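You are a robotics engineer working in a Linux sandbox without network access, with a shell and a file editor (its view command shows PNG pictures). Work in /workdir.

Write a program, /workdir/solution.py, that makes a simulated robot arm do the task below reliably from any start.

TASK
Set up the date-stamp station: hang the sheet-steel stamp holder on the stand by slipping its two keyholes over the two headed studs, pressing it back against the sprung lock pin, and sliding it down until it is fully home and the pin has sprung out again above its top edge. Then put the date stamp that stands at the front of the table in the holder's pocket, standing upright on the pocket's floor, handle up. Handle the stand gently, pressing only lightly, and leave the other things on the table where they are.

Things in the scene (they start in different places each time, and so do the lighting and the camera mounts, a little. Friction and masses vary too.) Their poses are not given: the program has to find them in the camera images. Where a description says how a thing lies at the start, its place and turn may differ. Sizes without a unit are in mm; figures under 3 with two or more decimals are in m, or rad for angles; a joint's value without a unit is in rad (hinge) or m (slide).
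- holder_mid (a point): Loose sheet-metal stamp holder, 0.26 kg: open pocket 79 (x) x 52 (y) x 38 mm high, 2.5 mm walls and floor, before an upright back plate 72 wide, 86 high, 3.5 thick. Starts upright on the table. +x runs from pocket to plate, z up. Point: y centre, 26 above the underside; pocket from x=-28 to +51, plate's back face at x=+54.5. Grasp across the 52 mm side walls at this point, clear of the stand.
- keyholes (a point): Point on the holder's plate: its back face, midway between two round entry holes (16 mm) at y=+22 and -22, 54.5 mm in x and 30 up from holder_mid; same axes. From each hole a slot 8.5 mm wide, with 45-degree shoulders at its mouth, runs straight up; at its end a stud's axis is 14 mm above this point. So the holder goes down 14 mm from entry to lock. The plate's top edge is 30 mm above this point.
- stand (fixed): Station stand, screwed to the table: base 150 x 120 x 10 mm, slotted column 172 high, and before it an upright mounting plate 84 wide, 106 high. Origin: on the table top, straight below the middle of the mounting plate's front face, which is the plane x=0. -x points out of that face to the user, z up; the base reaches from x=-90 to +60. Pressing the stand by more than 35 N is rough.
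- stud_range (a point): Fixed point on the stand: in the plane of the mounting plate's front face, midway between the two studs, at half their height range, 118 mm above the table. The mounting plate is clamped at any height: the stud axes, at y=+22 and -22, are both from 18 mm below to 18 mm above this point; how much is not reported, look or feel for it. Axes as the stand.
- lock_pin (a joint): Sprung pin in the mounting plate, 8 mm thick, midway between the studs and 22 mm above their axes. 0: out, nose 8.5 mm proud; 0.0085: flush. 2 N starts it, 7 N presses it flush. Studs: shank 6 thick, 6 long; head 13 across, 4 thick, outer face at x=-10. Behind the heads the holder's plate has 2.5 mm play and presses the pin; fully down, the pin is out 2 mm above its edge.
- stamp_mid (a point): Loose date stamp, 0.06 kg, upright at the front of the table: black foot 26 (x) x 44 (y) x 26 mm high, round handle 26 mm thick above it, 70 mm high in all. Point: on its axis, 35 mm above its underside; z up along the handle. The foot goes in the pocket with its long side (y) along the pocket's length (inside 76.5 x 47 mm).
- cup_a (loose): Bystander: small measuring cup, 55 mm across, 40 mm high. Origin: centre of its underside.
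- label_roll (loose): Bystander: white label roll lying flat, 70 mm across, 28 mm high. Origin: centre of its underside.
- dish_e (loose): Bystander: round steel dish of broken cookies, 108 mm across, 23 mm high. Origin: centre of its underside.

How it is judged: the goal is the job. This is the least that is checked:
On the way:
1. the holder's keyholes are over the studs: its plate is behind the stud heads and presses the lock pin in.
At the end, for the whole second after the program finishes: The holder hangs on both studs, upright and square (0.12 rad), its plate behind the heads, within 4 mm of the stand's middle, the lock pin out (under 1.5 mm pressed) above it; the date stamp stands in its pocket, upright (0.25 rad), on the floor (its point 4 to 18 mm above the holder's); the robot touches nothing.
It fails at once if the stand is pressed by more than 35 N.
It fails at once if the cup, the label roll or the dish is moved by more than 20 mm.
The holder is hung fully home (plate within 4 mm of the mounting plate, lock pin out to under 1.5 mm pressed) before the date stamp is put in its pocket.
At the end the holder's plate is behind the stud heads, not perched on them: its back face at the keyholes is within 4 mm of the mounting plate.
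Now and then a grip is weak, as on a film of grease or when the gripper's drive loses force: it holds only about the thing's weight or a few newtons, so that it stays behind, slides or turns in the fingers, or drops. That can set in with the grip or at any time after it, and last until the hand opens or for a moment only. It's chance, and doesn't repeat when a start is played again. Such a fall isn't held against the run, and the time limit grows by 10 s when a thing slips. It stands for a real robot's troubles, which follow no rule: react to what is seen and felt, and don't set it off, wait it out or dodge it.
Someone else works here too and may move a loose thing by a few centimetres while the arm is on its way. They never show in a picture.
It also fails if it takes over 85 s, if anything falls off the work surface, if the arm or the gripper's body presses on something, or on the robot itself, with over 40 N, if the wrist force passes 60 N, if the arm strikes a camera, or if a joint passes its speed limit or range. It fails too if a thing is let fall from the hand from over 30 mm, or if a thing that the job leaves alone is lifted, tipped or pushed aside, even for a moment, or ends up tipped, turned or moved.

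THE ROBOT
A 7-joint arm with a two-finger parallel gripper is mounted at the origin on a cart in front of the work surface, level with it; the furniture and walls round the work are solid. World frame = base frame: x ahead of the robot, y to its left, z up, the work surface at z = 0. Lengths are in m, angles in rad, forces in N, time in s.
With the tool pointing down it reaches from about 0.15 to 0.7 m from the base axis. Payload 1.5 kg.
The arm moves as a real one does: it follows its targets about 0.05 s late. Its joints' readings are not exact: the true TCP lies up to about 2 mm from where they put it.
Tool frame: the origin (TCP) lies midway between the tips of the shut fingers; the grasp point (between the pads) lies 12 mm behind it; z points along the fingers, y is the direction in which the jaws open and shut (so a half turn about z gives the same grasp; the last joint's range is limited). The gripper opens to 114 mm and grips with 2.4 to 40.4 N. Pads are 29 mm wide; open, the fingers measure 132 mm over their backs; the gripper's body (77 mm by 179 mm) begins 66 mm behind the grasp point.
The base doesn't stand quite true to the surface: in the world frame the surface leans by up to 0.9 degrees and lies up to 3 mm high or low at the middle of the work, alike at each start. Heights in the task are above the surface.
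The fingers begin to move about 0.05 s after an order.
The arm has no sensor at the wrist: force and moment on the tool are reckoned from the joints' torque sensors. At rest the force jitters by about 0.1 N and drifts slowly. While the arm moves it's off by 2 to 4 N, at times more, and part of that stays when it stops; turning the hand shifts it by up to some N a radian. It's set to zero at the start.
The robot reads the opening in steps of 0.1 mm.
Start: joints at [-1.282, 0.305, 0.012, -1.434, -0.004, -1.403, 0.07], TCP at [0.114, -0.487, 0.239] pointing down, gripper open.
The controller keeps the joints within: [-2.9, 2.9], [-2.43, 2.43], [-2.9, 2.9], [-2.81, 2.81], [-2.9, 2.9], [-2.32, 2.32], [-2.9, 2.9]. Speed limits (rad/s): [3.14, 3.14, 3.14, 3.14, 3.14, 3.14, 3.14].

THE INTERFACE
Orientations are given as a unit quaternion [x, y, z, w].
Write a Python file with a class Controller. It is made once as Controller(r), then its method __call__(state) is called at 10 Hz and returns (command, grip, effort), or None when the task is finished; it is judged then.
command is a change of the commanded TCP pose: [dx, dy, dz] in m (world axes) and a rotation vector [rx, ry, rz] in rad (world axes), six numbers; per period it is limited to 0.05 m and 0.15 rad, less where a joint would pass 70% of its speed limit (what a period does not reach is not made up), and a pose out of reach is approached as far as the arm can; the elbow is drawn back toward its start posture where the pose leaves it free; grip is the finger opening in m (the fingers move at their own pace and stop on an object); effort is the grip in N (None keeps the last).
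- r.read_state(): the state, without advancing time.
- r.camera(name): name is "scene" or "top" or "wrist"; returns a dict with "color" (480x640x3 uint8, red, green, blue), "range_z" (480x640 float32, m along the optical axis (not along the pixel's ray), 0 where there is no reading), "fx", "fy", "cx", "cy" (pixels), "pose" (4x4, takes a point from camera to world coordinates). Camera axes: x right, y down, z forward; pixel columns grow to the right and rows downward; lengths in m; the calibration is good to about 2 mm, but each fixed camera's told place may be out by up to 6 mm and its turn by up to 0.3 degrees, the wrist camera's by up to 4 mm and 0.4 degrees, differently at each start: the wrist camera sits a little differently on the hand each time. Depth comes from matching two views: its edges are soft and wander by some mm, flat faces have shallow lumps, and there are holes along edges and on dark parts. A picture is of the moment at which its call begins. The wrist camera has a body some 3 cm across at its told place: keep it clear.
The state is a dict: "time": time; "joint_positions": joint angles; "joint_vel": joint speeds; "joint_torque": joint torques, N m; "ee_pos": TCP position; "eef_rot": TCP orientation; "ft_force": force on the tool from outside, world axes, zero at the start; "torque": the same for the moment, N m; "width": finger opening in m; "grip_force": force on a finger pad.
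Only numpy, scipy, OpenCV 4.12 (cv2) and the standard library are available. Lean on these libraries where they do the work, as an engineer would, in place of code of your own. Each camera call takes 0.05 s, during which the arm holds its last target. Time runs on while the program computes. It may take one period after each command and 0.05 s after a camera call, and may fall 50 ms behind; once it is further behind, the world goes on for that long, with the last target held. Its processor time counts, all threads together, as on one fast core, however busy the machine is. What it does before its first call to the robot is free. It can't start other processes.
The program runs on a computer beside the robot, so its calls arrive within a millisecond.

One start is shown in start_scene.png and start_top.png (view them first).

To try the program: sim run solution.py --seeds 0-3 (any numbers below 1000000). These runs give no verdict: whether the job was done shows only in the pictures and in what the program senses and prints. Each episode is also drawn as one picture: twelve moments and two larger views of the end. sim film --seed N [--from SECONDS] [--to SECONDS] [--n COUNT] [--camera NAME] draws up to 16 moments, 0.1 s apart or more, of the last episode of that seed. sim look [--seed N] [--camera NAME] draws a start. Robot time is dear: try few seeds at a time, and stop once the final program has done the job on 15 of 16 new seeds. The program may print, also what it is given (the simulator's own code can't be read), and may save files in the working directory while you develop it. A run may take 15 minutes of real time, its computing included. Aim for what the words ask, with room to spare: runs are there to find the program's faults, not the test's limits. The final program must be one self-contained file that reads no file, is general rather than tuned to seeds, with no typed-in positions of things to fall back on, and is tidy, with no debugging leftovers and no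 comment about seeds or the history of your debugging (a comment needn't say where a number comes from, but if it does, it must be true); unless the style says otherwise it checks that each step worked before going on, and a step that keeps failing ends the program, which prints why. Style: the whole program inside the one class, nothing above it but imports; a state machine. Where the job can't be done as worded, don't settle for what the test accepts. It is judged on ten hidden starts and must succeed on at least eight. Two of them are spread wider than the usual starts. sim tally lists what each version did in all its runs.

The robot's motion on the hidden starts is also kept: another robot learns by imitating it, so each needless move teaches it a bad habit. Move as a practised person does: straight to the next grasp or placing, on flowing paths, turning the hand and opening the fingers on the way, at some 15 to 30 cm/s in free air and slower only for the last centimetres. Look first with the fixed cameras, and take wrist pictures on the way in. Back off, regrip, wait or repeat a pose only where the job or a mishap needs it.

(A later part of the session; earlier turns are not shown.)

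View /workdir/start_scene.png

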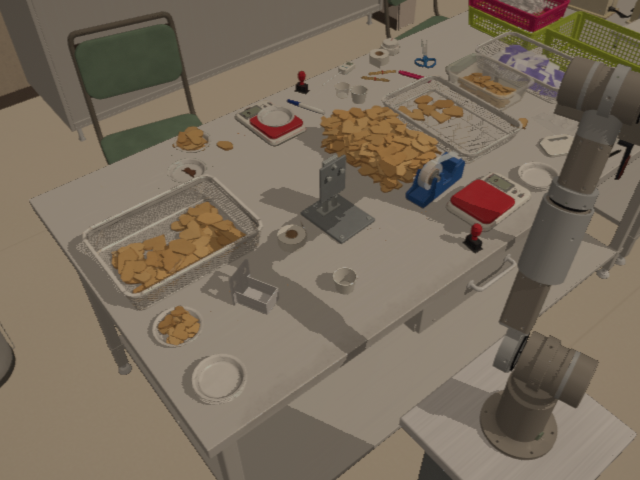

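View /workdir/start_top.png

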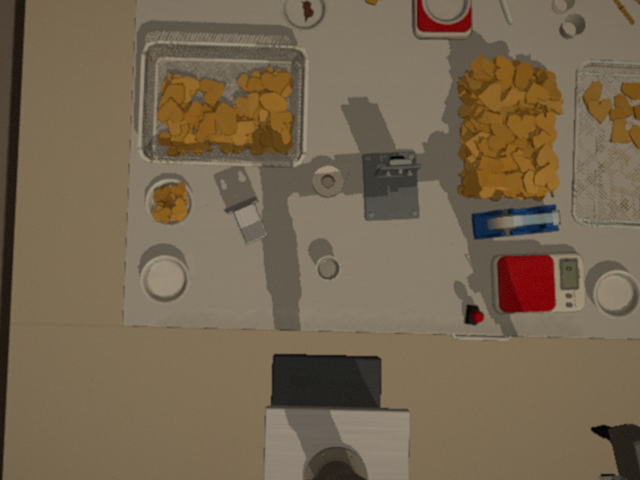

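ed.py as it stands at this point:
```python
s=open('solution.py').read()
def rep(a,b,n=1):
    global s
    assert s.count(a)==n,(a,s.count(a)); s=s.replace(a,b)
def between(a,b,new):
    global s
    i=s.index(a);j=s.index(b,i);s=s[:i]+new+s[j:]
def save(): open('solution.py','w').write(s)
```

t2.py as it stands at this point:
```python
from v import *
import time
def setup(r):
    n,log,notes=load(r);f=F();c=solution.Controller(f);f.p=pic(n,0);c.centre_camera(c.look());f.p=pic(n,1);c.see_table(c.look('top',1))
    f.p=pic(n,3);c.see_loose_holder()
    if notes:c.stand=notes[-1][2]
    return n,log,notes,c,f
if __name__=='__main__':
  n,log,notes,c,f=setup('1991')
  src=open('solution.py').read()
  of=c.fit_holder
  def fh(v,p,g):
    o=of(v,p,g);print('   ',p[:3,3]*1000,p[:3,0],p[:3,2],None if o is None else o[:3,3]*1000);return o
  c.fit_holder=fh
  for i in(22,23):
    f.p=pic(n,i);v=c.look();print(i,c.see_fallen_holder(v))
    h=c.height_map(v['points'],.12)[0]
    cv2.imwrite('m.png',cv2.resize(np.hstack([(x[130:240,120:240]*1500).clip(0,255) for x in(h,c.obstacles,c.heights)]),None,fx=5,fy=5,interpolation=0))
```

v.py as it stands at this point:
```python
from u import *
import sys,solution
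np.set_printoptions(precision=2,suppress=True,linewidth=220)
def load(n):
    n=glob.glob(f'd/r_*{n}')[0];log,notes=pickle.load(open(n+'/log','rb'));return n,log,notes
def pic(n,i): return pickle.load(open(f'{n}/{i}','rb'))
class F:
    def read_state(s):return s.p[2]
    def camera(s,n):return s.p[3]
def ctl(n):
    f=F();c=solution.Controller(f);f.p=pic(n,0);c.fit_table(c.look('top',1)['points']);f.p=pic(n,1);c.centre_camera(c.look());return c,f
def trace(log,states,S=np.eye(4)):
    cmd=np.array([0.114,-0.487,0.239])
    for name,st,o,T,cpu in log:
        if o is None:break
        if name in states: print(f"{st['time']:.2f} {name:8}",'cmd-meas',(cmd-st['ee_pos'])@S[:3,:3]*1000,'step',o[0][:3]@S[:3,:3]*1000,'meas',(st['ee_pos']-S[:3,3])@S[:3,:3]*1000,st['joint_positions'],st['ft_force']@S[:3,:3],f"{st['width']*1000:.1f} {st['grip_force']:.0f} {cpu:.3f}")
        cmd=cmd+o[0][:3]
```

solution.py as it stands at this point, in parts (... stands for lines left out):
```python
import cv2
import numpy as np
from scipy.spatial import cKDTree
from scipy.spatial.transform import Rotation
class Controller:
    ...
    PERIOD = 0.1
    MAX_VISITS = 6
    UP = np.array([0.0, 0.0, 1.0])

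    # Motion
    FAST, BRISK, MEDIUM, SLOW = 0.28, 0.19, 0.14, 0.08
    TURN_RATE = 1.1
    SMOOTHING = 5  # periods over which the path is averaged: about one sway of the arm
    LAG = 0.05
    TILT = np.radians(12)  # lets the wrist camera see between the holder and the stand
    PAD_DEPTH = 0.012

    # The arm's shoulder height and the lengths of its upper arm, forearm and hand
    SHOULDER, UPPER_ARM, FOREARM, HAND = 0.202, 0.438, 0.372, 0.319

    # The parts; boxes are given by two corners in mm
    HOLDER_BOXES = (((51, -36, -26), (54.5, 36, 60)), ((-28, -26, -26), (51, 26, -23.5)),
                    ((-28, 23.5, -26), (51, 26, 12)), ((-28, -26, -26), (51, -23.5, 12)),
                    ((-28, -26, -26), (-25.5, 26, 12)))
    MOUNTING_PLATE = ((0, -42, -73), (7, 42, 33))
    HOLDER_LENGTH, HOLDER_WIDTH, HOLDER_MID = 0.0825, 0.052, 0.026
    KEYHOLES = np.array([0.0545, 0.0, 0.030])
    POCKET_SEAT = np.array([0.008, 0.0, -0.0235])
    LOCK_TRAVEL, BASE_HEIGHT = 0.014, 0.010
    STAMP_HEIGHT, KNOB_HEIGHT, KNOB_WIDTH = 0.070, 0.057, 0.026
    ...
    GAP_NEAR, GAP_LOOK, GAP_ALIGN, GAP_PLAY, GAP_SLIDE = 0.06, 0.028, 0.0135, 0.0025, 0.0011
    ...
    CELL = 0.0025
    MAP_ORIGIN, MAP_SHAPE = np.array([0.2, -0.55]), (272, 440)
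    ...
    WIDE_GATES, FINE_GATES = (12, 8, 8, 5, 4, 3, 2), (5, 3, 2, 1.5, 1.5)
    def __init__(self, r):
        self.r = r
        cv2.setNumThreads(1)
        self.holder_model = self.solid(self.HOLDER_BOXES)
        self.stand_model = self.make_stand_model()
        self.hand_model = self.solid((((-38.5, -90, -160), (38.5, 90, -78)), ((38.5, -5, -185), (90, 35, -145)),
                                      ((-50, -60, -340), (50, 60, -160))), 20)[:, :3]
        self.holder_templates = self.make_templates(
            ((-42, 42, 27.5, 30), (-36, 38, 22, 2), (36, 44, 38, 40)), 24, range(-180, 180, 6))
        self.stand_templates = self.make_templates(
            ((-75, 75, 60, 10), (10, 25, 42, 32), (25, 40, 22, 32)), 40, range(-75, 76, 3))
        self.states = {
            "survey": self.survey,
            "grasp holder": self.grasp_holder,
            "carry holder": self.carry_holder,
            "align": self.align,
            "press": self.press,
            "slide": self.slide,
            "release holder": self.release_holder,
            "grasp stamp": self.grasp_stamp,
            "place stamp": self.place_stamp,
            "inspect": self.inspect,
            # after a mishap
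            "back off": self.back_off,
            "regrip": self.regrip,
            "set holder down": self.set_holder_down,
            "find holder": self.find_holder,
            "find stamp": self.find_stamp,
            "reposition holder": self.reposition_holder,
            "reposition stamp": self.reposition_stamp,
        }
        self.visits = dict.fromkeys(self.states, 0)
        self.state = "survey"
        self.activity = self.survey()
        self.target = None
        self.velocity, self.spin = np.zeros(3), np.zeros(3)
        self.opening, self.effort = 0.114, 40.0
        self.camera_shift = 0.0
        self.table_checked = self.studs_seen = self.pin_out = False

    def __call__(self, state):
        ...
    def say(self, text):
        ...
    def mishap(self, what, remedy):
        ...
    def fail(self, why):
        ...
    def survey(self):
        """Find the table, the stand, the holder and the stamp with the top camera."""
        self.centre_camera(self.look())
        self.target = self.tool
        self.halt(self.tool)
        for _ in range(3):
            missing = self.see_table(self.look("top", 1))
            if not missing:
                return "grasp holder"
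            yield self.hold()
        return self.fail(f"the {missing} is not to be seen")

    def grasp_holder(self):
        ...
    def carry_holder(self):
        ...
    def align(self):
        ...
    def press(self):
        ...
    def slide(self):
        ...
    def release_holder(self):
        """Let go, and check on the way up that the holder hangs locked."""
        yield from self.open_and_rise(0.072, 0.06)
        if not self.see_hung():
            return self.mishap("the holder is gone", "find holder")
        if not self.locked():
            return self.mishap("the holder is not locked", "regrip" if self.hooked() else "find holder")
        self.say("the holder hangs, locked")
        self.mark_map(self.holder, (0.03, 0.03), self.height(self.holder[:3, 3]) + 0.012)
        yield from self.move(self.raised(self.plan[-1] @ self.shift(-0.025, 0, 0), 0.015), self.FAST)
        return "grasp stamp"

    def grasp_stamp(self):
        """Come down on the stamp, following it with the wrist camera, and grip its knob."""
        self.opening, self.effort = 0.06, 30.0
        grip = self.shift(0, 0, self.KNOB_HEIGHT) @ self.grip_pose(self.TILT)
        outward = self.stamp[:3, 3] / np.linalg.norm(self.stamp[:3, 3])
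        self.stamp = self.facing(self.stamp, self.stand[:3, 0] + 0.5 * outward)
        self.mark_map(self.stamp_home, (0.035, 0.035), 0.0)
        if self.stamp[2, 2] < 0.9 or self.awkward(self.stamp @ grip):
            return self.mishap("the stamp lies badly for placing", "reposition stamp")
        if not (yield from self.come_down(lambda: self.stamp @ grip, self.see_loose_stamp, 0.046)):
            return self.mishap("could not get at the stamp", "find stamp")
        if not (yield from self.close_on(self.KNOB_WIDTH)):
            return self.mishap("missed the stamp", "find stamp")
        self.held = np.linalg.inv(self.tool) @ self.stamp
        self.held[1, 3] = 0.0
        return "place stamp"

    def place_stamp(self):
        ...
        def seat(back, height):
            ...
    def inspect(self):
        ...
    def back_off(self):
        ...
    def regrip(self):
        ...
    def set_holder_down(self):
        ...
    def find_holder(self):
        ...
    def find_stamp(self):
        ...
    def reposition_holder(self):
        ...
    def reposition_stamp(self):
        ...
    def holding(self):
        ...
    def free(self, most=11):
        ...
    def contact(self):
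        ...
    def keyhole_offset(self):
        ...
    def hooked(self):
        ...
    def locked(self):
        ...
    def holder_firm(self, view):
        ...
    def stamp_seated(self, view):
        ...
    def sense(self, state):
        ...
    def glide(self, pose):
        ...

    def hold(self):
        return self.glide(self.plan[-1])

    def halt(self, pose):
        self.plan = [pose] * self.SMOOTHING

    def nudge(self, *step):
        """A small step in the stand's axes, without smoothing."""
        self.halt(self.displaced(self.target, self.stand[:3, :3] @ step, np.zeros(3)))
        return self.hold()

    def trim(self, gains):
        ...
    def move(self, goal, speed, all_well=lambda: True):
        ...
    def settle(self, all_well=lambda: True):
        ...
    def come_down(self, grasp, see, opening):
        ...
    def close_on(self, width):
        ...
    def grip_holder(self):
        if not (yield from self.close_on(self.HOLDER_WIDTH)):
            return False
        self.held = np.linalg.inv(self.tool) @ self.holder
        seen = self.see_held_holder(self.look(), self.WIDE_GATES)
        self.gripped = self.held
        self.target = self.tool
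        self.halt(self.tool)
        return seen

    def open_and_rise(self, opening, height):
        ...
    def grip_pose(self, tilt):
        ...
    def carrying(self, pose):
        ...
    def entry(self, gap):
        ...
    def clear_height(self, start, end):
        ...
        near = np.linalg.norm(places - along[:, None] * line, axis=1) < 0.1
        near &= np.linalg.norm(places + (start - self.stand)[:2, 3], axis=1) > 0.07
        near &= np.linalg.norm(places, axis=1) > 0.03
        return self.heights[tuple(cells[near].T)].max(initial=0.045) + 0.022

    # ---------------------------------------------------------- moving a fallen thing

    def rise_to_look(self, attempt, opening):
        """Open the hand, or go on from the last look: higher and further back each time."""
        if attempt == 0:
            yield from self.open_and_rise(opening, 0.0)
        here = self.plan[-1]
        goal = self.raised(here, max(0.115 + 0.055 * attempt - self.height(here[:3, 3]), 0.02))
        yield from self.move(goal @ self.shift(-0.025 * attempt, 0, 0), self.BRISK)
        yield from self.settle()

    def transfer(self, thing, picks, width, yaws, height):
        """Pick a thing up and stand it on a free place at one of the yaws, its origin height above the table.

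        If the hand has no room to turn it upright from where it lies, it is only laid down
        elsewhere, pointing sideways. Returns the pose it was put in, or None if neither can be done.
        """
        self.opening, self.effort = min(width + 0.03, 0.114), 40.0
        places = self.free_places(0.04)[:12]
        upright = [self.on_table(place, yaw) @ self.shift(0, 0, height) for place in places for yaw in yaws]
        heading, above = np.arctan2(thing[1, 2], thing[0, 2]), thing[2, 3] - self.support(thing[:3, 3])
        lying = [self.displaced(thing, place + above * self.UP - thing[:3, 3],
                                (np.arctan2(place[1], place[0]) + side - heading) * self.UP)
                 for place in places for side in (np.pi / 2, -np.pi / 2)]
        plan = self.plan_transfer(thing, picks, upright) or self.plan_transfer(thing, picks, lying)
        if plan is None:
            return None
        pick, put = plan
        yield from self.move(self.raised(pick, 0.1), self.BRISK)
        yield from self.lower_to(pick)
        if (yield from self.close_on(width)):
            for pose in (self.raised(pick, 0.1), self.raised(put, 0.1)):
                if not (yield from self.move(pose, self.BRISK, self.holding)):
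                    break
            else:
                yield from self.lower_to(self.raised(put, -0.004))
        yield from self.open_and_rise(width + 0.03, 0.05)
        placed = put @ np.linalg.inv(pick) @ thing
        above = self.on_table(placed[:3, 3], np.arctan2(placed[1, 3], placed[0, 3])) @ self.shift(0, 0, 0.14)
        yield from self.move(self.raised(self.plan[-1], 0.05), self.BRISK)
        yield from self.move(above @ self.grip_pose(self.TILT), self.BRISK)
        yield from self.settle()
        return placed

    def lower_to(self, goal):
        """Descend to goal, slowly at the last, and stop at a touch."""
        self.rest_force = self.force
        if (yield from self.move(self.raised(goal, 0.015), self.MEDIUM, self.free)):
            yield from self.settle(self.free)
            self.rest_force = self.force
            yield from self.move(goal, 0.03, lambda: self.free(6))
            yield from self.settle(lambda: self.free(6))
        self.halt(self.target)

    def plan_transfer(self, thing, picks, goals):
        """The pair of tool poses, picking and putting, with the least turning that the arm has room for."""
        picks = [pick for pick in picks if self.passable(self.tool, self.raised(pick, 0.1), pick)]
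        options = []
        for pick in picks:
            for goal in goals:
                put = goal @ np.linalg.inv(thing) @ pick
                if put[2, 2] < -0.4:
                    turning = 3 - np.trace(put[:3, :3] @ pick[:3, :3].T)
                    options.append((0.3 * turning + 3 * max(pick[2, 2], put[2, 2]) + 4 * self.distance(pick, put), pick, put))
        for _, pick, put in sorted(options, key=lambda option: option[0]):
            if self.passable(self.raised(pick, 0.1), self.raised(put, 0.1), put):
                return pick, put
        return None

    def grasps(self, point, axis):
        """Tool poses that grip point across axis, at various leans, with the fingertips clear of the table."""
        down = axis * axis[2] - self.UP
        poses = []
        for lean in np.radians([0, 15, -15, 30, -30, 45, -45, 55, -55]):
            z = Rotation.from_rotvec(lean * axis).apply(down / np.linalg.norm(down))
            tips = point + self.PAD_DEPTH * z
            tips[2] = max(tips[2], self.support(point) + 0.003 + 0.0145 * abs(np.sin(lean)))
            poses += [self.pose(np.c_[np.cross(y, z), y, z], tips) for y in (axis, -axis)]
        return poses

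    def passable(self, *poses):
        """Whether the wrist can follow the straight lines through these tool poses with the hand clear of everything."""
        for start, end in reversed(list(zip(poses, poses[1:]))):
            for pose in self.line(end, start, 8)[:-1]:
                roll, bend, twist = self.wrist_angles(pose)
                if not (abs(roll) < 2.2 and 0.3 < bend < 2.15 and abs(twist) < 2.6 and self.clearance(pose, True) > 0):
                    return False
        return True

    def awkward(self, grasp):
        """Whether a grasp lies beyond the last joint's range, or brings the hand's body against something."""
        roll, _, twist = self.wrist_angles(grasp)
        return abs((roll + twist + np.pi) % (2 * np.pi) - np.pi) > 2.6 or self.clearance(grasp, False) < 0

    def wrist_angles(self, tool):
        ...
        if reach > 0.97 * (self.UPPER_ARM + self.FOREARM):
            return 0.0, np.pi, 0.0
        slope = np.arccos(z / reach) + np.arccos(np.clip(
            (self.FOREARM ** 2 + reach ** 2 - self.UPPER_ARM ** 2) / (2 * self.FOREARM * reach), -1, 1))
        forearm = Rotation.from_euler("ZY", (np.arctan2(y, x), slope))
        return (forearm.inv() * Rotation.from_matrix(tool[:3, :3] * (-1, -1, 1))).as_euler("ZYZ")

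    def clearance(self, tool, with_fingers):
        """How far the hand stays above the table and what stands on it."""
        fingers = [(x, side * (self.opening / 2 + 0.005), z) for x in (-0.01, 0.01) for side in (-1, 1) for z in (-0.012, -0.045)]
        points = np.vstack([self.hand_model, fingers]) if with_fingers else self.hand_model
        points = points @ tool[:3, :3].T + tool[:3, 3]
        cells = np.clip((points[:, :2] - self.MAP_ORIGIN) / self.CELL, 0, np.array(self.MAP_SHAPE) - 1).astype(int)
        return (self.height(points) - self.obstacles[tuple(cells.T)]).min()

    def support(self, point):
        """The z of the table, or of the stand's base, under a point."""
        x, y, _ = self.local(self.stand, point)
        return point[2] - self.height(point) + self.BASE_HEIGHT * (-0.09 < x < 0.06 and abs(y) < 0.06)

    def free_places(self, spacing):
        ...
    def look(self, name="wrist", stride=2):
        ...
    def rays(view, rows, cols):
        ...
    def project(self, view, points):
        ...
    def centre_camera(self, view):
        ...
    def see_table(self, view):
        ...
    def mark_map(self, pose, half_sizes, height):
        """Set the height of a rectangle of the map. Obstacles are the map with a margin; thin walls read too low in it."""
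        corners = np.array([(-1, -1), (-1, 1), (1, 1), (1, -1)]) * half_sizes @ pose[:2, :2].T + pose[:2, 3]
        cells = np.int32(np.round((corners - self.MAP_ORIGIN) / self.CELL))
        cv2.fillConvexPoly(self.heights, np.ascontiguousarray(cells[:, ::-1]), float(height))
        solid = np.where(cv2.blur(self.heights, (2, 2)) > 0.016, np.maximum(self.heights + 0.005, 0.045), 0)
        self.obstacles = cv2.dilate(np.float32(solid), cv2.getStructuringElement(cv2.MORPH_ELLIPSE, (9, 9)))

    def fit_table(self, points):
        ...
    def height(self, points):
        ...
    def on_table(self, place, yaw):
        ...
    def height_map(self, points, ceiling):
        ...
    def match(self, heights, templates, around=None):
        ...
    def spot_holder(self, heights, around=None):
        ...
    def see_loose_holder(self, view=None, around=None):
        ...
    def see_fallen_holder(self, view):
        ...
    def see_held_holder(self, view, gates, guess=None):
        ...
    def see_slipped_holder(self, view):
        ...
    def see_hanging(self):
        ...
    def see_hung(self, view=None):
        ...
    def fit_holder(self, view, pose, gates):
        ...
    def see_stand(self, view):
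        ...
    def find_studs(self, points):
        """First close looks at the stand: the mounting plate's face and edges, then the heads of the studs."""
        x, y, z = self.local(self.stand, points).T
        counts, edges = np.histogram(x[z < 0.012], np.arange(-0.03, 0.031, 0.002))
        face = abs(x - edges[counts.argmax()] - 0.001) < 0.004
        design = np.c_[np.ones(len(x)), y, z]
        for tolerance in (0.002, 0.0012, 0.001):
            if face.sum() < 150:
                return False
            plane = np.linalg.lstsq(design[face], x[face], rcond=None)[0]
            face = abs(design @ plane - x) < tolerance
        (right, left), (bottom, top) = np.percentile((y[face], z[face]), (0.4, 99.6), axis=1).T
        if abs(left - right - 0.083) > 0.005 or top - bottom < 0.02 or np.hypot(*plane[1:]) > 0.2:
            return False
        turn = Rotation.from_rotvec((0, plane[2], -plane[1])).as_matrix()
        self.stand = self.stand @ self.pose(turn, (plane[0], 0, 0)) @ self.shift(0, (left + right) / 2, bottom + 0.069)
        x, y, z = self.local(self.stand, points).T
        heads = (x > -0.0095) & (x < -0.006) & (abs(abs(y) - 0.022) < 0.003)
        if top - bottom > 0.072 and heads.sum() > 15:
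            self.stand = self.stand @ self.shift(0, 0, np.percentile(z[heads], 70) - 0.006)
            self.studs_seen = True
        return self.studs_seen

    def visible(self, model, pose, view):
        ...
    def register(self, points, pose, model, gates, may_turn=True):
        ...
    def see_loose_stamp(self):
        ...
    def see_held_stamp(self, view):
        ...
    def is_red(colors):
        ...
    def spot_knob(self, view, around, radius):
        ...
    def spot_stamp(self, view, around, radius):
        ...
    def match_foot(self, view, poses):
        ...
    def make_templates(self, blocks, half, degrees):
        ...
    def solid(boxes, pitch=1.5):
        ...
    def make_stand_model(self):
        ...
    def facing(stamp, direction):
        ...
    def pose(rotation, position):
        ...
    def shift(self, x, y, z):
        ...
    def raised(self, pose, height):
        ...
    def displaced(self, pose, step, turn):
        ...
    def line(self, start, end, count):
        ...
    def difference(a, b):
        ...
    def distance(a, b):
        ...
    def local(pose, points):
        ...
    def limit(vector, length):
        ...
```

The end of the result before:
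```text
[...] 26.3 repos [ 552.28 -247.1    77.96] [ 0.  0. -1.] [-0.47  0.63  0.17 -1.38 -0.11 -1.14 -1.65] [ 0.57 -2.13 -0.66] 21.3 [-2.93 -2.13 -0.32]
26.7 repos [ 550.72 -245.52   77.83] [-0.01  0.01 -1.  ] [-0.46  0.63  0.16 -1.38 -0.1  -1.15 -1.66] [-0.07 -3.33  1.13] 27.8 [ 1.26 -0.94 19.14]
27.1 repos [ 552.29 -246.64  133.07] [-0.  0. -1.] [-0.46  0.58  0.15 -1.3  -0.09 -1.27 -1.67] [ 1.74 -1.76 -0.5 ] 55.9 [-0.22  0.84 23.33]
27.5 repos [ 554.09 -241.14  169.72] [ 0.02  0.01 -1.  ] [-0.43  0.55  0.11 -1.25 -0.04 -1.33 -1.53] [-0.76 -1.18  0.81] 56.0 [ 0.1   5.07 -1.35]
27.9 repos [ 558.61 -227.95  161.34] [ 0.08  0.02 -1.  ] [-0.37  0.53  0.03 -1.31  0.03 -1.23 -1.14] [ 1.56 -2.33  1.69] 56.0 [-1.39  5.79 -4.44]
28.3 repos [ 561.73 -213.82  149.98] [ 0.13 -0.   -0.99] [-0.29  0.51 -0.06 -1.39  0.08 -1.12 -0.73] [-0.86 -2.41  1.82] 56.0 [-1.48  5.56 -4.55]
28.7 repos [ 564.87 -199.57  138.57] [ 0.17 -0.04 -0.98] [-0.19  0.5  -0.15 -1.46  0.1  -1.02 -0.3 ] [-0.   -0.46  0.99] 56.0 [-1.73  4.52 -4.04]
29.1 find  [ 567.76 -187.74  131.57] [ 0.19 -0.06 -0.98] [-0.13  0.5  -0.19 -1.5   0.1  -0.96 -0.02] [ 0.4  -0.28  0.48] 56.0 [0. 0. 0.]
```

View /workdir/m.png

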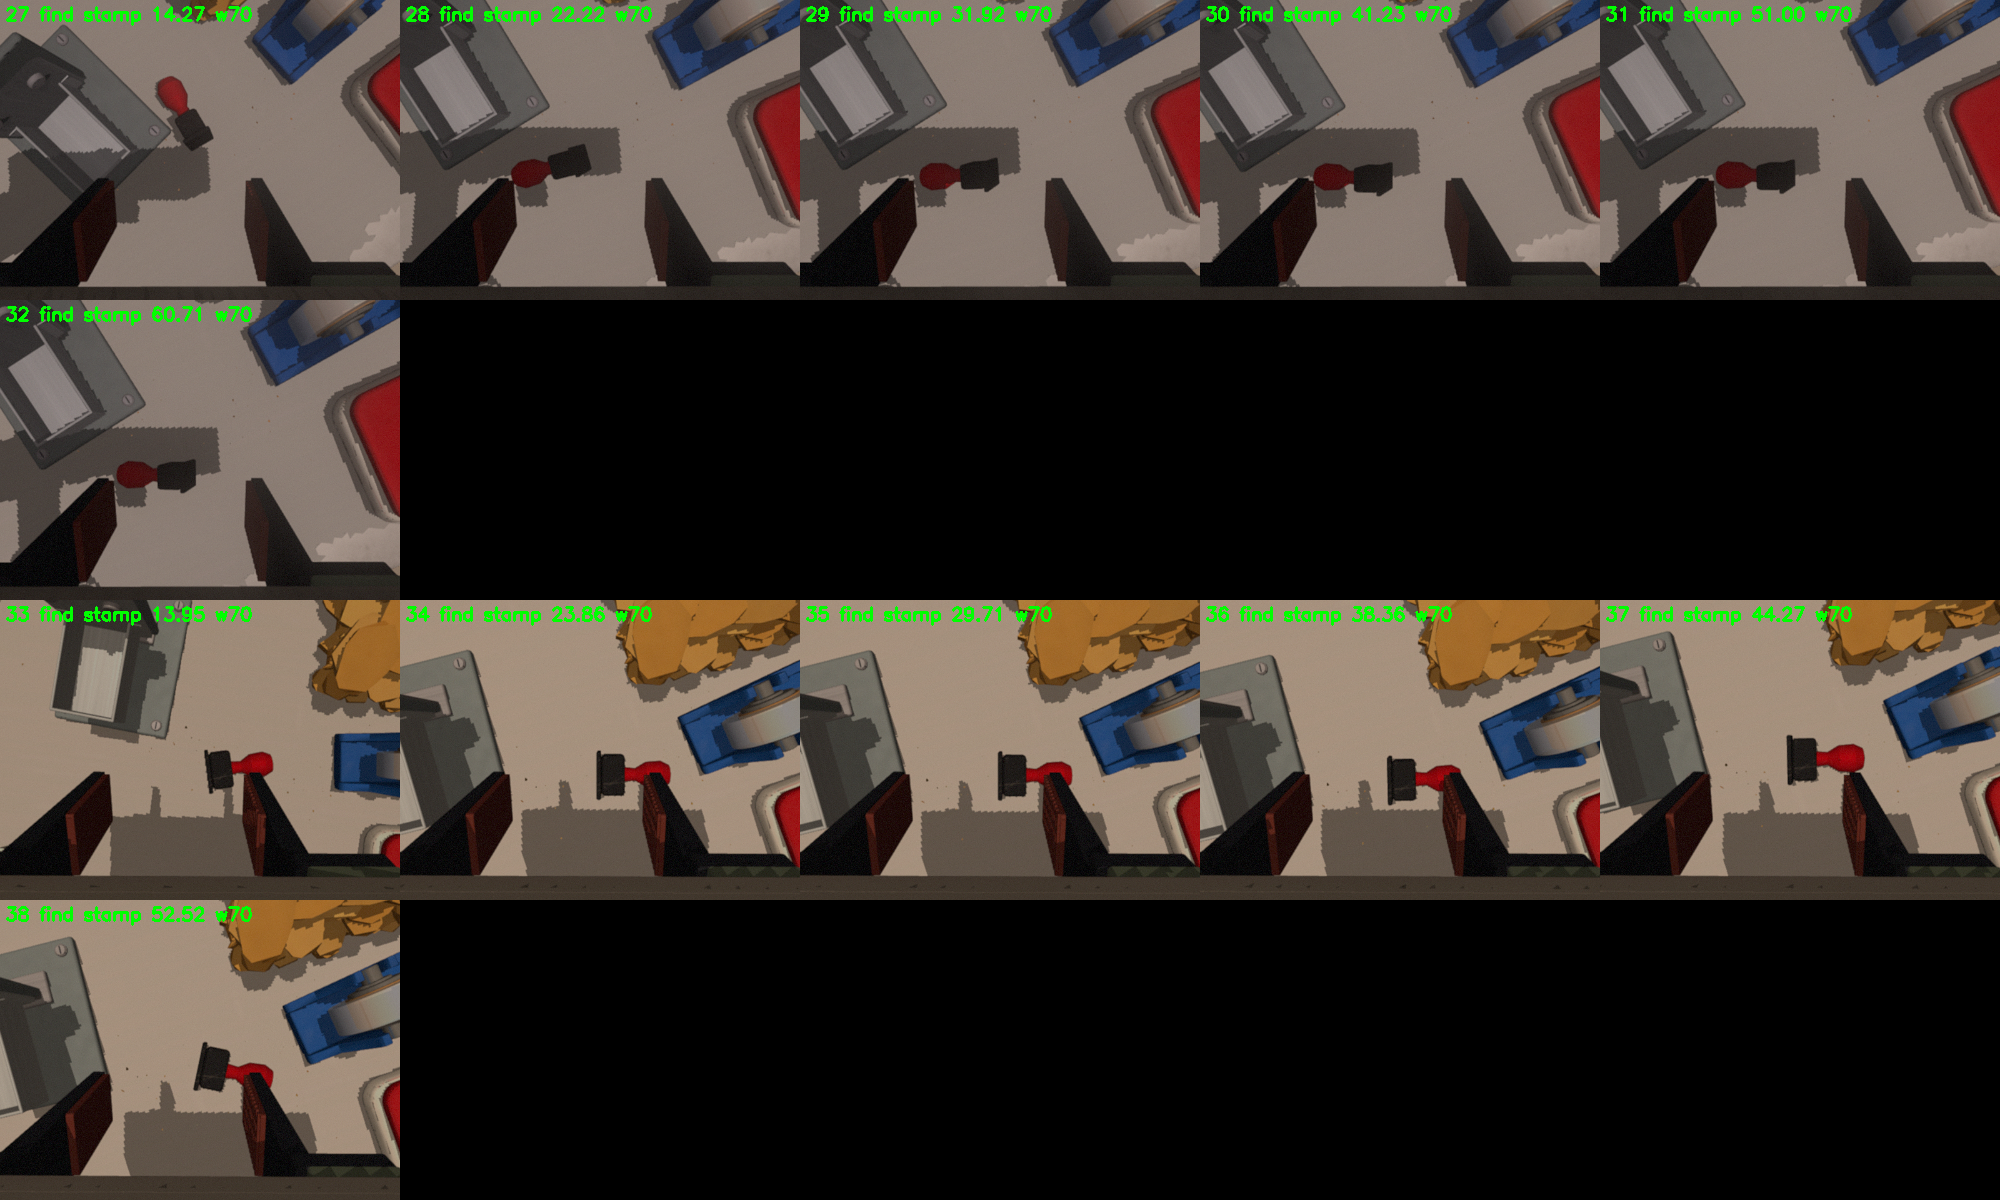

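```bash
cd /workdir; sim film --seed 14 --from 14.9 --to 16.8 --n 6 --camera top; sim film --seed 14 --from 14.9 --to 16.8 --n 6 --camera wrist; sim film --seed 14 --from 14.9 --to 16.8 --n 6; python3 -c "
import cv2,numpy as np,glob,os
f=sorted(glob.glob('pics/part_*_14.png'),key=os.path.getmtime)[-3:]
cv2.imwrite('m.png',np.vstack([cv2.imread(x) for x in f]))"
```

View /workdir/m.png

```text
picture: /workdir/pics/part_5_14.png
picture: /workdir/pics/part_6_14.png
picture: /workdir/pics/part_7_14.png
```

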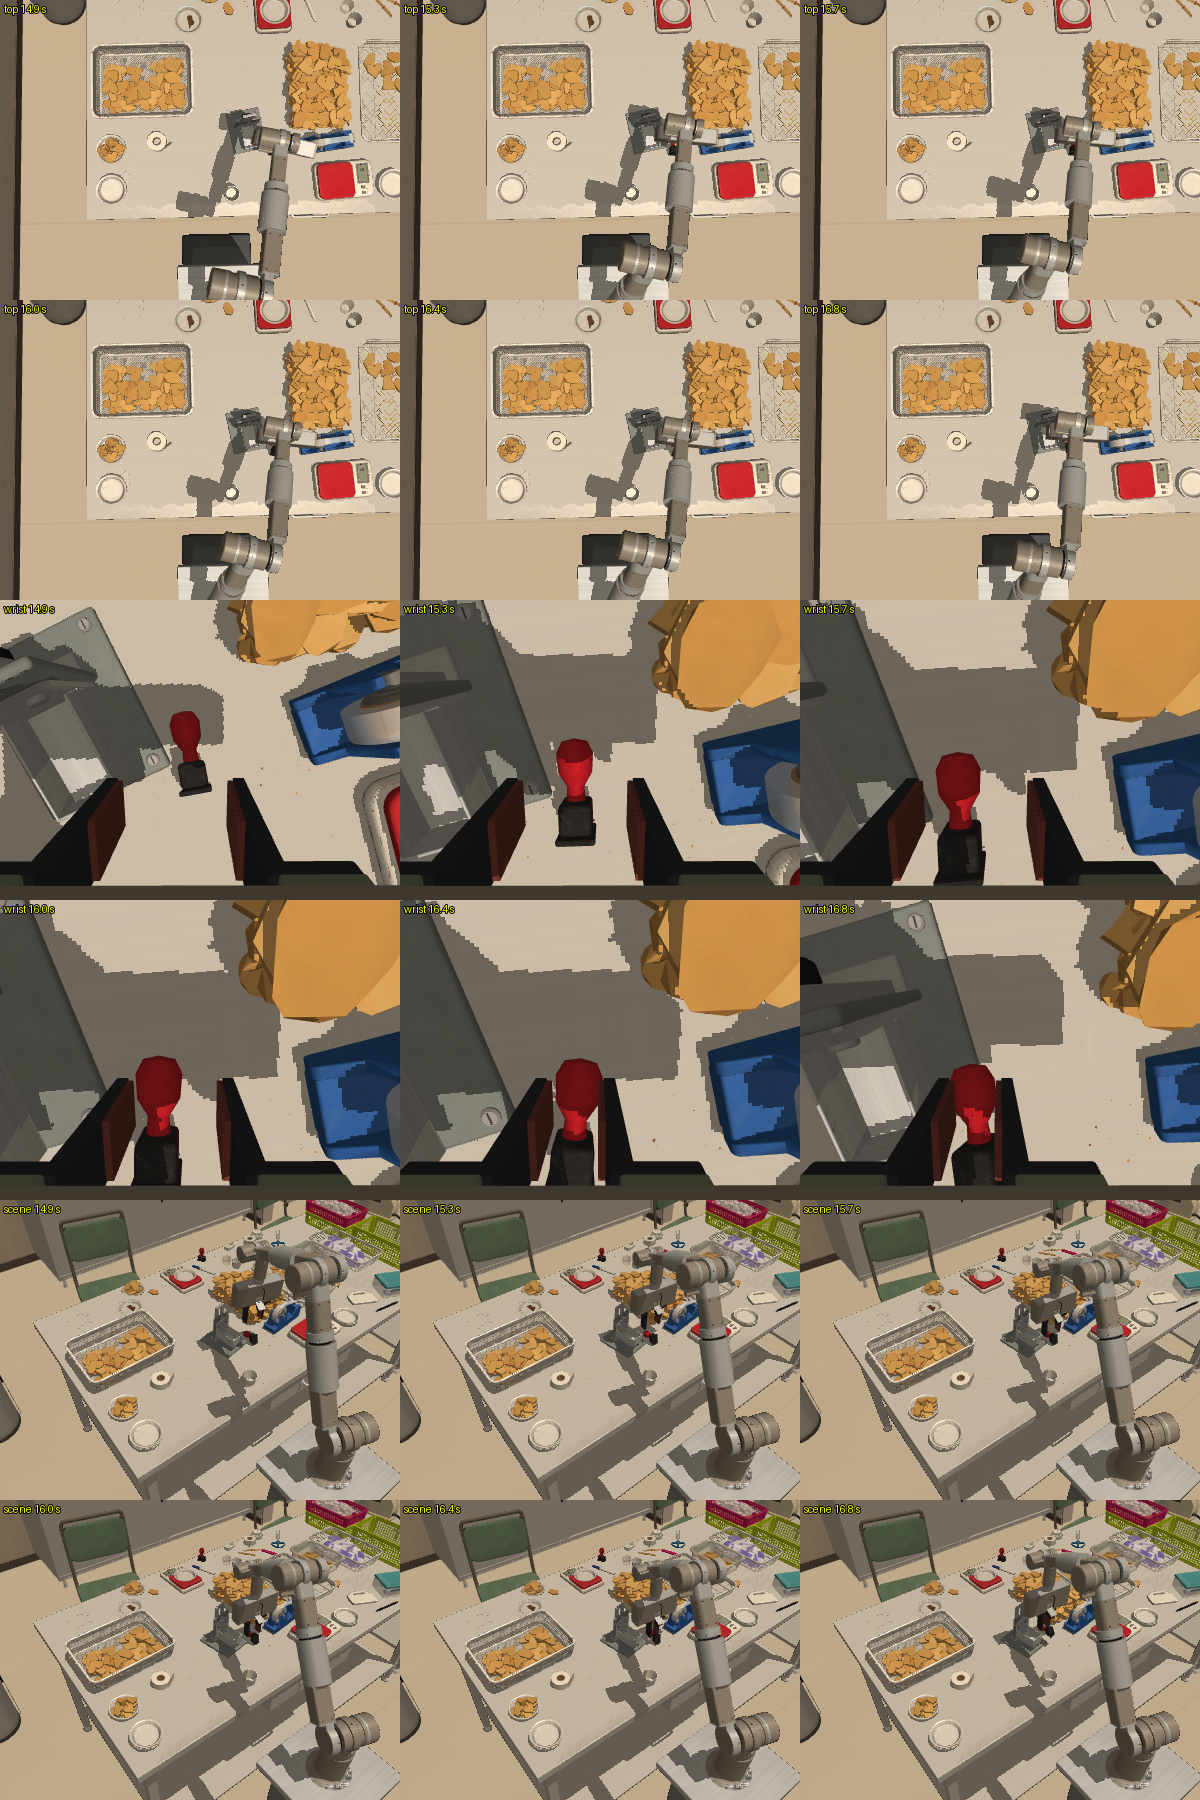

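```bash
cd /workdir; python3 - <<'E'
from ed import *
rep('''self.solid((((-38.5, -90, -160), (38.5, 90, -78)), ((38.5, -5, -185), (90, 35, -145)),
                                      ((-50, -60, -340), (50, 60, -160))), 20)[:, :3]''','''self.solid(self.HAND_BOXES, 14)[:, :3]''')
rep('''    # The parts; boxes are given by two corners in mm
''','''    # Boxes are given by two corners in mm. The gripper's body, the camera and the wrist, with a margin:
    HAND_BOXES = (((-44, -95, -160), (44, 95, -75)), ((44, -10, -190), (92, 40, -142)), ((-55, -65, -340), (55, 65, -160)))

    # The parts
''')
rep('''        self.mark_map(self.holder, (0.03, 0.03), self.height(self.holder[:3, 3]) + 0.012)
''','''        self.mark_map(self.holder @ self.shift(0.013, 0, 0), (0.042, 0.027), self.height(self.holder[:3, 3]) + 0.012)
''')
rep('''            self.studs_seen = True
''','''            self.studs_seen = True
            self.mark_map(self.stand @ self.shift(0.008, 0, 0), (0.014, 0.043), 0.172)
''')
rep("np.maximum(self.heights + 0.005, 0.045)","np.maximum(self.heights + 0.012, 0.045)")
between("    def rise_to_look(","    def grasps(",'''    def rise_to_look(self, attempt, opening):
        """Let go, or go on from the last look: higher and further back each time, the fingers out of the picture."""
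        if attempt == 0:
            yield from self.open_and_rise(opening, 0.0)
        here = self.plan[-1]
        goal = self.raised(here, max(0.125 + 0.05 * attempt - self.height(here[:3, 3]), 0.02))
        yield from self.move(goal @ self.shift(-0.025 * attempt, 0, 0), self.BRISK)
        self.opening = 0.1
        yield from self.settle()
        yield self.hold()
        self.resync()

    def transfer(self, thing, picks, width, yaws, height):
        """Pick a thing up and stand it on a free place at one of the yaws, its origin height above the table.

        If the hand has no room to turn it upright from where it lies, it is only laid down where
        there is. Returns the pose it was put in, or None if neither can be done.
        """
        self.opening, self.effort = min(width + 0.03, 0.114), 40.0
        plan = self.plan_transfer(thing, picks, yaws, height)
        if plan is None:
            return None
        pick, put = plan
        placed = thing
        self.rest_force = self.force
        if (yield from self.move(self.raised(pick, self.HOVER), self.BRISK, self.free)):
            if (yield from self.lower_to(pick)) and (yield from self.close_on(width)):
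                if (yield from self.move(self.raised(pick, self.HOVER), self.BRISK, self.holding)) and \\
                        (yield from self.move(self.raised(put, self.HOVER), self.BRISK, self.holding)):
                    yield from self.lower_to(self.raised(put, -0.004))
                    placed = put @ np.linalg.inv(pick) @ thing
        yield from self.open_and_rise(width + 0.03, 0.03)
        yield from self.move(self.raised(self.plan[-1], self.HOVER - 0.02), self.BRISK)
        above = self.on_table(placed[:3, 3], np.arctan2(placed[1, 3], placed[0, 3])) @ self.shift(0, 0, self.HOVER + 0.03)
        yield from self.move(above @ self.grip_pose(self.TILT), self.BRISK)
        return placed

    def lower_to(self, goal):
        """Descend to goal, slowly at the last; a touch ends the descent. Returns whether it came near."""
        self.rest_force = self.force
        if (yield from self.move(self.raised(goal, 0.035), self.MEDIUM, self.free)):
            yield from self.move(self.raised(goal, 0.015), 0.05, self.free)
            self.rest_force = self.force
            yield from self.move(goal, 0.03, lambda: self.free(6))
            yield from self.settle(lambda: self.free(6))
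        self.halt(self.tool)
        return self.distance(self.tool, goal) < 0.007

    def plan_transfer(self, thing, picks, yaws, height):
        """The tool poses for picking and putting, with the least leaning and travel that the arm has room for."""
        places = self.free_places(0.045)
        grips = [np.linalg.inv(thing) @ pick for pick in picks]
        upright = [self.on_table(place, yaw) @ self.shift(0, 0, height) for place in places for yaw in yaws]
        lift = (thing[2, 3] - self.support(thing[:3, 3])) * self.UP
        lying = [self.displaced(thing, place + lift - thing[:3, 3], turn * self.UP)
                 for place in places for turn in np.radians(range(-180, 180, 30))]
        righting = [grip for grip in grips if grip[2, 2] < -0.4 and any(self.fits(goal @ grip) for goal in upright)]
        usable = [grip for grip in grips if self.passable(self.tool, self.raised(thing @ grip, self.HOVER), thing @ grip)]
        for goals in (upright, lying):
            options = [(thing @ grip, goal @ grip, goal) for grip in usable for goal in goals if goal[2] @ grip[:, 2] < -0.4]
            for pick, put, goal in sorted(options, key=lambda option: self.bother(*option[:2])):
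                if self.fits(put) and (goals is upright or any(self.fits(goal @ grip, 0.012) for grip in righting)) \\
                        and self.passable(self.raised(pick, self.HOVER), self.raised(put, self.HOVER), put):
                    return pick, put
        return None

    def bother(self, pick, put):
        turning = 3 - np.trace(put[:3, :3] @ pick[:3, :3].T)
        return 0.3 * turning + 3 * max(pick[2, 2], put[2, 2]) + 4 * self.distance(pick, put)

''')
between("    def passable(","    def awkward(",'''    def fits(self, tool, margin=0.0):
        """Whether the wrist can take a tool pose, with the hand and its fingers clear of everything."""
        roll, bend, twist = self.wrist_angles(tool)
        if not (abs(roll) < 2.2 and 0.3 < bend < 2.15 and abs(twist) < 2.6):
            return False
        fingers = [(x, side * (self.opening / 2 + 0.005), z) for x in (-0.01, 0.01) for side in (-1, 1) for z in (-0.003, -0.04)]
        points = np.vstack([self.hand_model, fingers]) @ tool[:3, :3].T + tool[:3, 3]
        return all(self.clear(points + margin * np.array(way)) for way in ((1, 0, 0), (-1, 0, 0), (0, 1, 0), (0, -1, 0))[:4 if margin else 1])

    def passable(self, *poses):
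        """Whether all poses on the straight lines through these fit."""
        return all(self.fits(pose) for start, end in zip(poses, poses[1:]) for pose in self.line(end, start, 10)[:-1])

''')
rep("> 2.6 or self.clearance(grasp, False) < 0",">2.6 or not self.clear(self.hand_model @ grasp[:3, :3].T + grasp[:3, 3])")
between("    def clearance(","    def support(",'''    def clear(self, points):
        """Whether points are above the table and what stands on it."""
        cells = np.clip((points[:, :2] - self.MAP_ORIGIN) / self.CELL, 0, np.array(self.MAP_SHAPE) - 1).astype(int)
        return (self.height(points) > self.obstacles[tuple(cells.T)]).all()

''')
rep('''        roll, _, twist = self.wrist_angles(grasp)
        return abs((roll + twist + np.pi) % (2 * np.pi) - np.pi) >2.6 or not self.clear(self.hand_model @ grasp[:3, :3].T + grasp[:3, 3])
''','''        roll, _, twist = self.wrist_angles(grasp)
        return np.cos(roll + twist) < np.cos(2.6) or not self.clear(self.hand_model @ grasp[:3, :3].T + grasp[:3, 3])
''')
rep('''        return all(self.clear(points + margin * np.array(way)) for way in ((1, 0, 0), (-1, 0, 0), (0, 1, 0), (0, -1, 0))[:4 if margin else 1])
''','''        offsets = margin * np.array([(1, 0, 0), (-1, 0, 0), (0, 1, 0), (0, -1, 0)]) if margin else [0.0]
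        return all(self.clear(points + offset) for offset in offsets)
''')
rep("    PAD_DEPTH = 0.012\n","    PAD_DEPTH = 0.012\n    HOVER = 0.125  # lift while a fallen thing is turned upright\n")
rep('''        self.target = self.tool
        self.halt(self.tool)
''','''        self.resync()
''',2)
rep('''    def nudge(self''','''    def resync(self):
        """The arm is at rest and free, so its target is where it stands."""
        self.target = self.tool
        self.halt(self.tool)

    def nudge(self''')
save()
E
cat > t3.py <<'E'
from t2 import *
for r,idx in(('2210',(27,28,29)),('2226',(33,34,37)),('2178',None)):
    n,log,notes,c,f=setup(r);c.holder=notes[-1][1]
    c.mark_map(c.stand @ c.shift(0.008, 0, 0), (0.014, 0.043), 0.172);c.mark_map(c.holder @ c.shift(0.013, 0, 0), (0.042, 0.027), c.height(c.holder[:3, 3]) + 0.012);c.mark_map(c.stamp_home,(.035,.035),0)
    if idx is None: idx=[i for i in range(len(glob.glob(n+'/*'))-1) if pic(n,i)[0]=='find stamp'][:1]
    for i in idx:
        f.p=pic(n,i);v=c.look();c.stamp=c.spot_stamp(v,c.tool[:3,3],.3);c.opening=.056
        knob=(c.stamp@(0,0,.057,1))[:3];ax=np.cross(c.UP,c.stamp[:3,2]);t=time.process_time()
        p=c.plan_transfer(c.stamp,c.grasps(knob,ax/np.linalg.norm(ax)),np.radians(range(0,360,30)),0)
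        print(r,i,knob,c.stamp[:3,2],'%.2fs'%(time.process_time()-t),None if p is None else (p[0][:3,2],p[1][:3,2],p[1][:3,3],(p[1]@np.linalg.inv(p[0])@c.stamp)[:3,2]))
for r,i in(('1991',22),('1988',11),('1988',13)):
    n,log,notes,c,f=setup(r);c.mark_map(c.stand @ c.shift(0.008, 0, 0), (0.014, 0.043), 0.172);f.p=pic(n,i);v=c.look();t=time.process_time();print(c.see_fallen_holder(v),time.process_time()-t);c.opening=.082
    picks=c.grasps(c.holder[:3,3],c.holder[:3,1]);t=time.process_time()
    p=c.plan_transfer(c.holder,picks,np.arctan2(c.stand[1,0],c.stand[0,0])+np.radians([0,35,-35,70,-70]),.026)
    print(r,i,'%.2fs'%(time.process_time()-t),None if p is None else (p[0][:3,2],p[1][:3,2],p[1][:3,3],(p[1]@np.linalg.inv(p[0])@c.holder)[:3,2]))
    print('awk on base',c.awkward(c.raised(c.entry(.022),.036-c.height(c.entry(0)[:3,3]))@c.grip_pose(c.TILT)))
E
OMP_NUM_THREADS=1 python3 t3.py; python3 -c "
from v import *
for n in sorted(glob.glob('old/r_*')):
  log,_=pickle.load(open(n+'/log','rb'));q=np.array([l[1]['joint_positions'] for l in log]);t=np.array([l[1]['time'] for l in log]);v=abs(np.diff(q,axis=0))/np.diff(t)[:,None]
  k=v.max(1).argmax();e=[i for i in range(1,len(log)) if log[i][0]=='place stamp'][:1]
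  print(n[-4:],log[k][0],'%.1f'%t[k],v[k],q[k],[(log[i-1][3][:3,3]-log[i][1]['ee_pos'])*1000 for i in e])
"
```

```text
2210 27 [ 0.58 -0.19  0.02] [ 0.99 -0.1  -0.12] 0.09s None
2210 28 [ 0.51 -0.13  0.02] [ 0.05  0.99 -0.12] 0.34s (array([ 0.01,  0.26, -0.97]), array([ 0.01,  0.26, -0.97]), array([ 0.43, -0.18,  0.01]), array([ 0.05,  0.99, -0.12]))
2210 29 [ 0.5  -0.14  0.02] [ 0.26  0.96 -0.11] 0.39s (array([ 0.07,  0.25, -0.97]), array([-0.07,  0.25, -0.97]), array([ 0.41, -0.18,  0.01]), array([-0.26,  0.96, -0.11]))
2226 33 [ 0.55 -0.21  0.02] [ 0.26 -0.97 -0.  ] 0.17s (array([-0.,  0., -1.]), array([-0.,  0., -1.]), array([ 0.48, -0.2 ,  0.01]), array([ 0.26, -0.97, -0.  ]))
2226 34 [ 0.55 -0.25  0.01] [-0.26 -0.97 -0.03] 0.20s (array([-0.13, -0.48, -0.87]), array([ 0.13, -0.48, -0.87]), array([ 0.49, -0.21,  0.01]), array([ 0.26, -0.97, -0.03]))
2226 37 [ 0.55 -0.24  0.02] [-0.26 -0.97 -0.  ] 0.15s (array([-0.13, -0.48, -0.87]), array([ 0.13, -0.48, -0.87]), array([ 0.49, -0.21,  0.01]), array([ 0.26, -0.97, -0.  ]))
2178 31 [0.5  0.23 0.02] [-0.15  0.98 -0.15] 0.19s (array([ 0.11, -0.7 , -0.71]), array([-0.  ,  0.81, -0.59]), array([0.47, 0.22, 0.05]), array([0.01, 0.  , 1.  ]))
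True 0.46647886199999977
1991 22 0.06s (array([ 0.26, -0.04, -0.97]), array([ 0.26, -0.04, -0.97]), array([0.56, 0.03, 0.05]), array([ 0.98, -0.16,  0.06]))
awk on base False
True 0.8136224480000003
1988 11 0.20s (array([-0., -0., -1.]), array([-0., -0., -1.]), array([0.51, 0.08, 0.05]), array([ 0.99, -0.04,  0.15]))
awk on base False
True 0.8660998510000013
1988 13 0.40s (array([-0.13, -0.7 , -0.71]), array([ 0.37,  0.6 , -0.71]), array([0.52, 0.13, 0.02]), array([ 0.01, -0.  ,  1.  ]))
awk on base False
1615 grasp holder 0.9 [0.34 0.48 0.11 0.67 0.05 0.19 0.11] [-1.21  0.18  0.03 -1.62  0.01 -1.32  0.03] [array([-0.47, -0.19, -0.08])]
1616 carry holder 6.1 [0.48 0.12 0.2  0.18 0.21 0.05 0.91] [ 0.22  0.25  0.2  -1.92 -0.22 -0.83  0.71] [array([-0.86, -0.3 , -0.8 ])]
1618 carry holder 4.8 [0.61 0.35 0.12 0.46 0.3  0.01 1.48] [-0.31  0.27  0.13 -1.94  0.08 -0.77 -0.55] [array([ 0.02, -0.09,  0.15])]
1613 place stamp 15.3 [0.57 0.07 0.12 0.21 0.21 0.   0.92] [ 0.62  0.23 -0.07 -1.89 -0.14 -0.86  0.68] [array([-0.18, -0.07, -0.25])]
1721 carry holder 7.8 [0.95 0.01 0.1  0.05 0.26 0.27 2.04] [-0.45  0.27  0.01 -1.94  0.17 -0.79 -0.8 ] [array([-0.49, -0.3 , -0.54])]
1722 grasp stamp 10.8 [0.3  0.53 0.04 0.69 0.33 0.15 1.34] [-0.14  0.26  0.04 -1.8  -0.01 -0.88 -0.06] [array([-0.45, -0.05, -0.21])]
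1718 carry holder 5.9 [0.44 0.16 0.23 0.23 0.19 0.01 0.78] [ 0.2   0.22  0.22 -1.94 -0.16 -0.81  0.41] []
1719 place stamp 14.3 [0.04 0.12 0.35 0.32 0.08 0.17 0.89] [-0.15  0.34  0.06 -1.66 -0.07 -0.92  0.17] [array([0.59, 0.83, 1.04])]
1759 place stamp 12.8 [0.   0.25 0.24 0.45 0.1  0.13 0.99] [ 0.01  0.38 -0.09 -1.58  0.12 -0.97 -0.35] [array([0.16, 0.44, 0.04])]
1775 grasp stamp 10.5 [0.24 0.01 0.32 0.05 0.12 0.   1.15] [-0.09  0.38 -0.13 -1.68  0.02 -0.89  0.11] [array([-0.28,  0.16,  0.09])]
1767 place stamp 17.6 [0.66 0.2  0.11 0.1  0.24 0.18 1.77] [ 0.33  0.32 -0.02 -1.69 -0.19 -0.99  0.89] [array([-0.15,  0.38, -0.02])]
1783 place stamp 14.4 [0.22 0.15 0.22 0.28 0.2  0.03 1.25] [-0.07  0.3  -0.09 -1.71  0.12 -0.94 -0.38] [array([-0.14, -0.53,  0.02])]
1796 carry holder 4.8 [0.86 0.14 0.32 0.27 0.27 0.07 1.76] [-0.31  0.37  0.15 -1.79  0.05 -0.81 -0.54] [array([ 0.58, -0.66,  0.16])]
1804 grasp stamp 9.9 [0.74 0.01 0.18 0.06 0.29 0.1  1.79] [-0.2   0.35  0.07 -1.64  0.05 -0.96 -0.37] [array([-0.6 , -0.14, -0.13])]
1813 grasp holder 0.9 [0.34 0.45 0.13 0.65 0.06 0.21 0.16] [-1.21  0.18  0.03 -1.62  0.01 -1.32  0.02] []
1822 grasp stamp 10.3 [0.04 0.61 0.01 0.87 0.15 0.29 0.53] [-0.05  0.4   0.02 -1.61 -0.05 -0.93  0.15] [array([-0.81,  0.03, -0.62])]
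```

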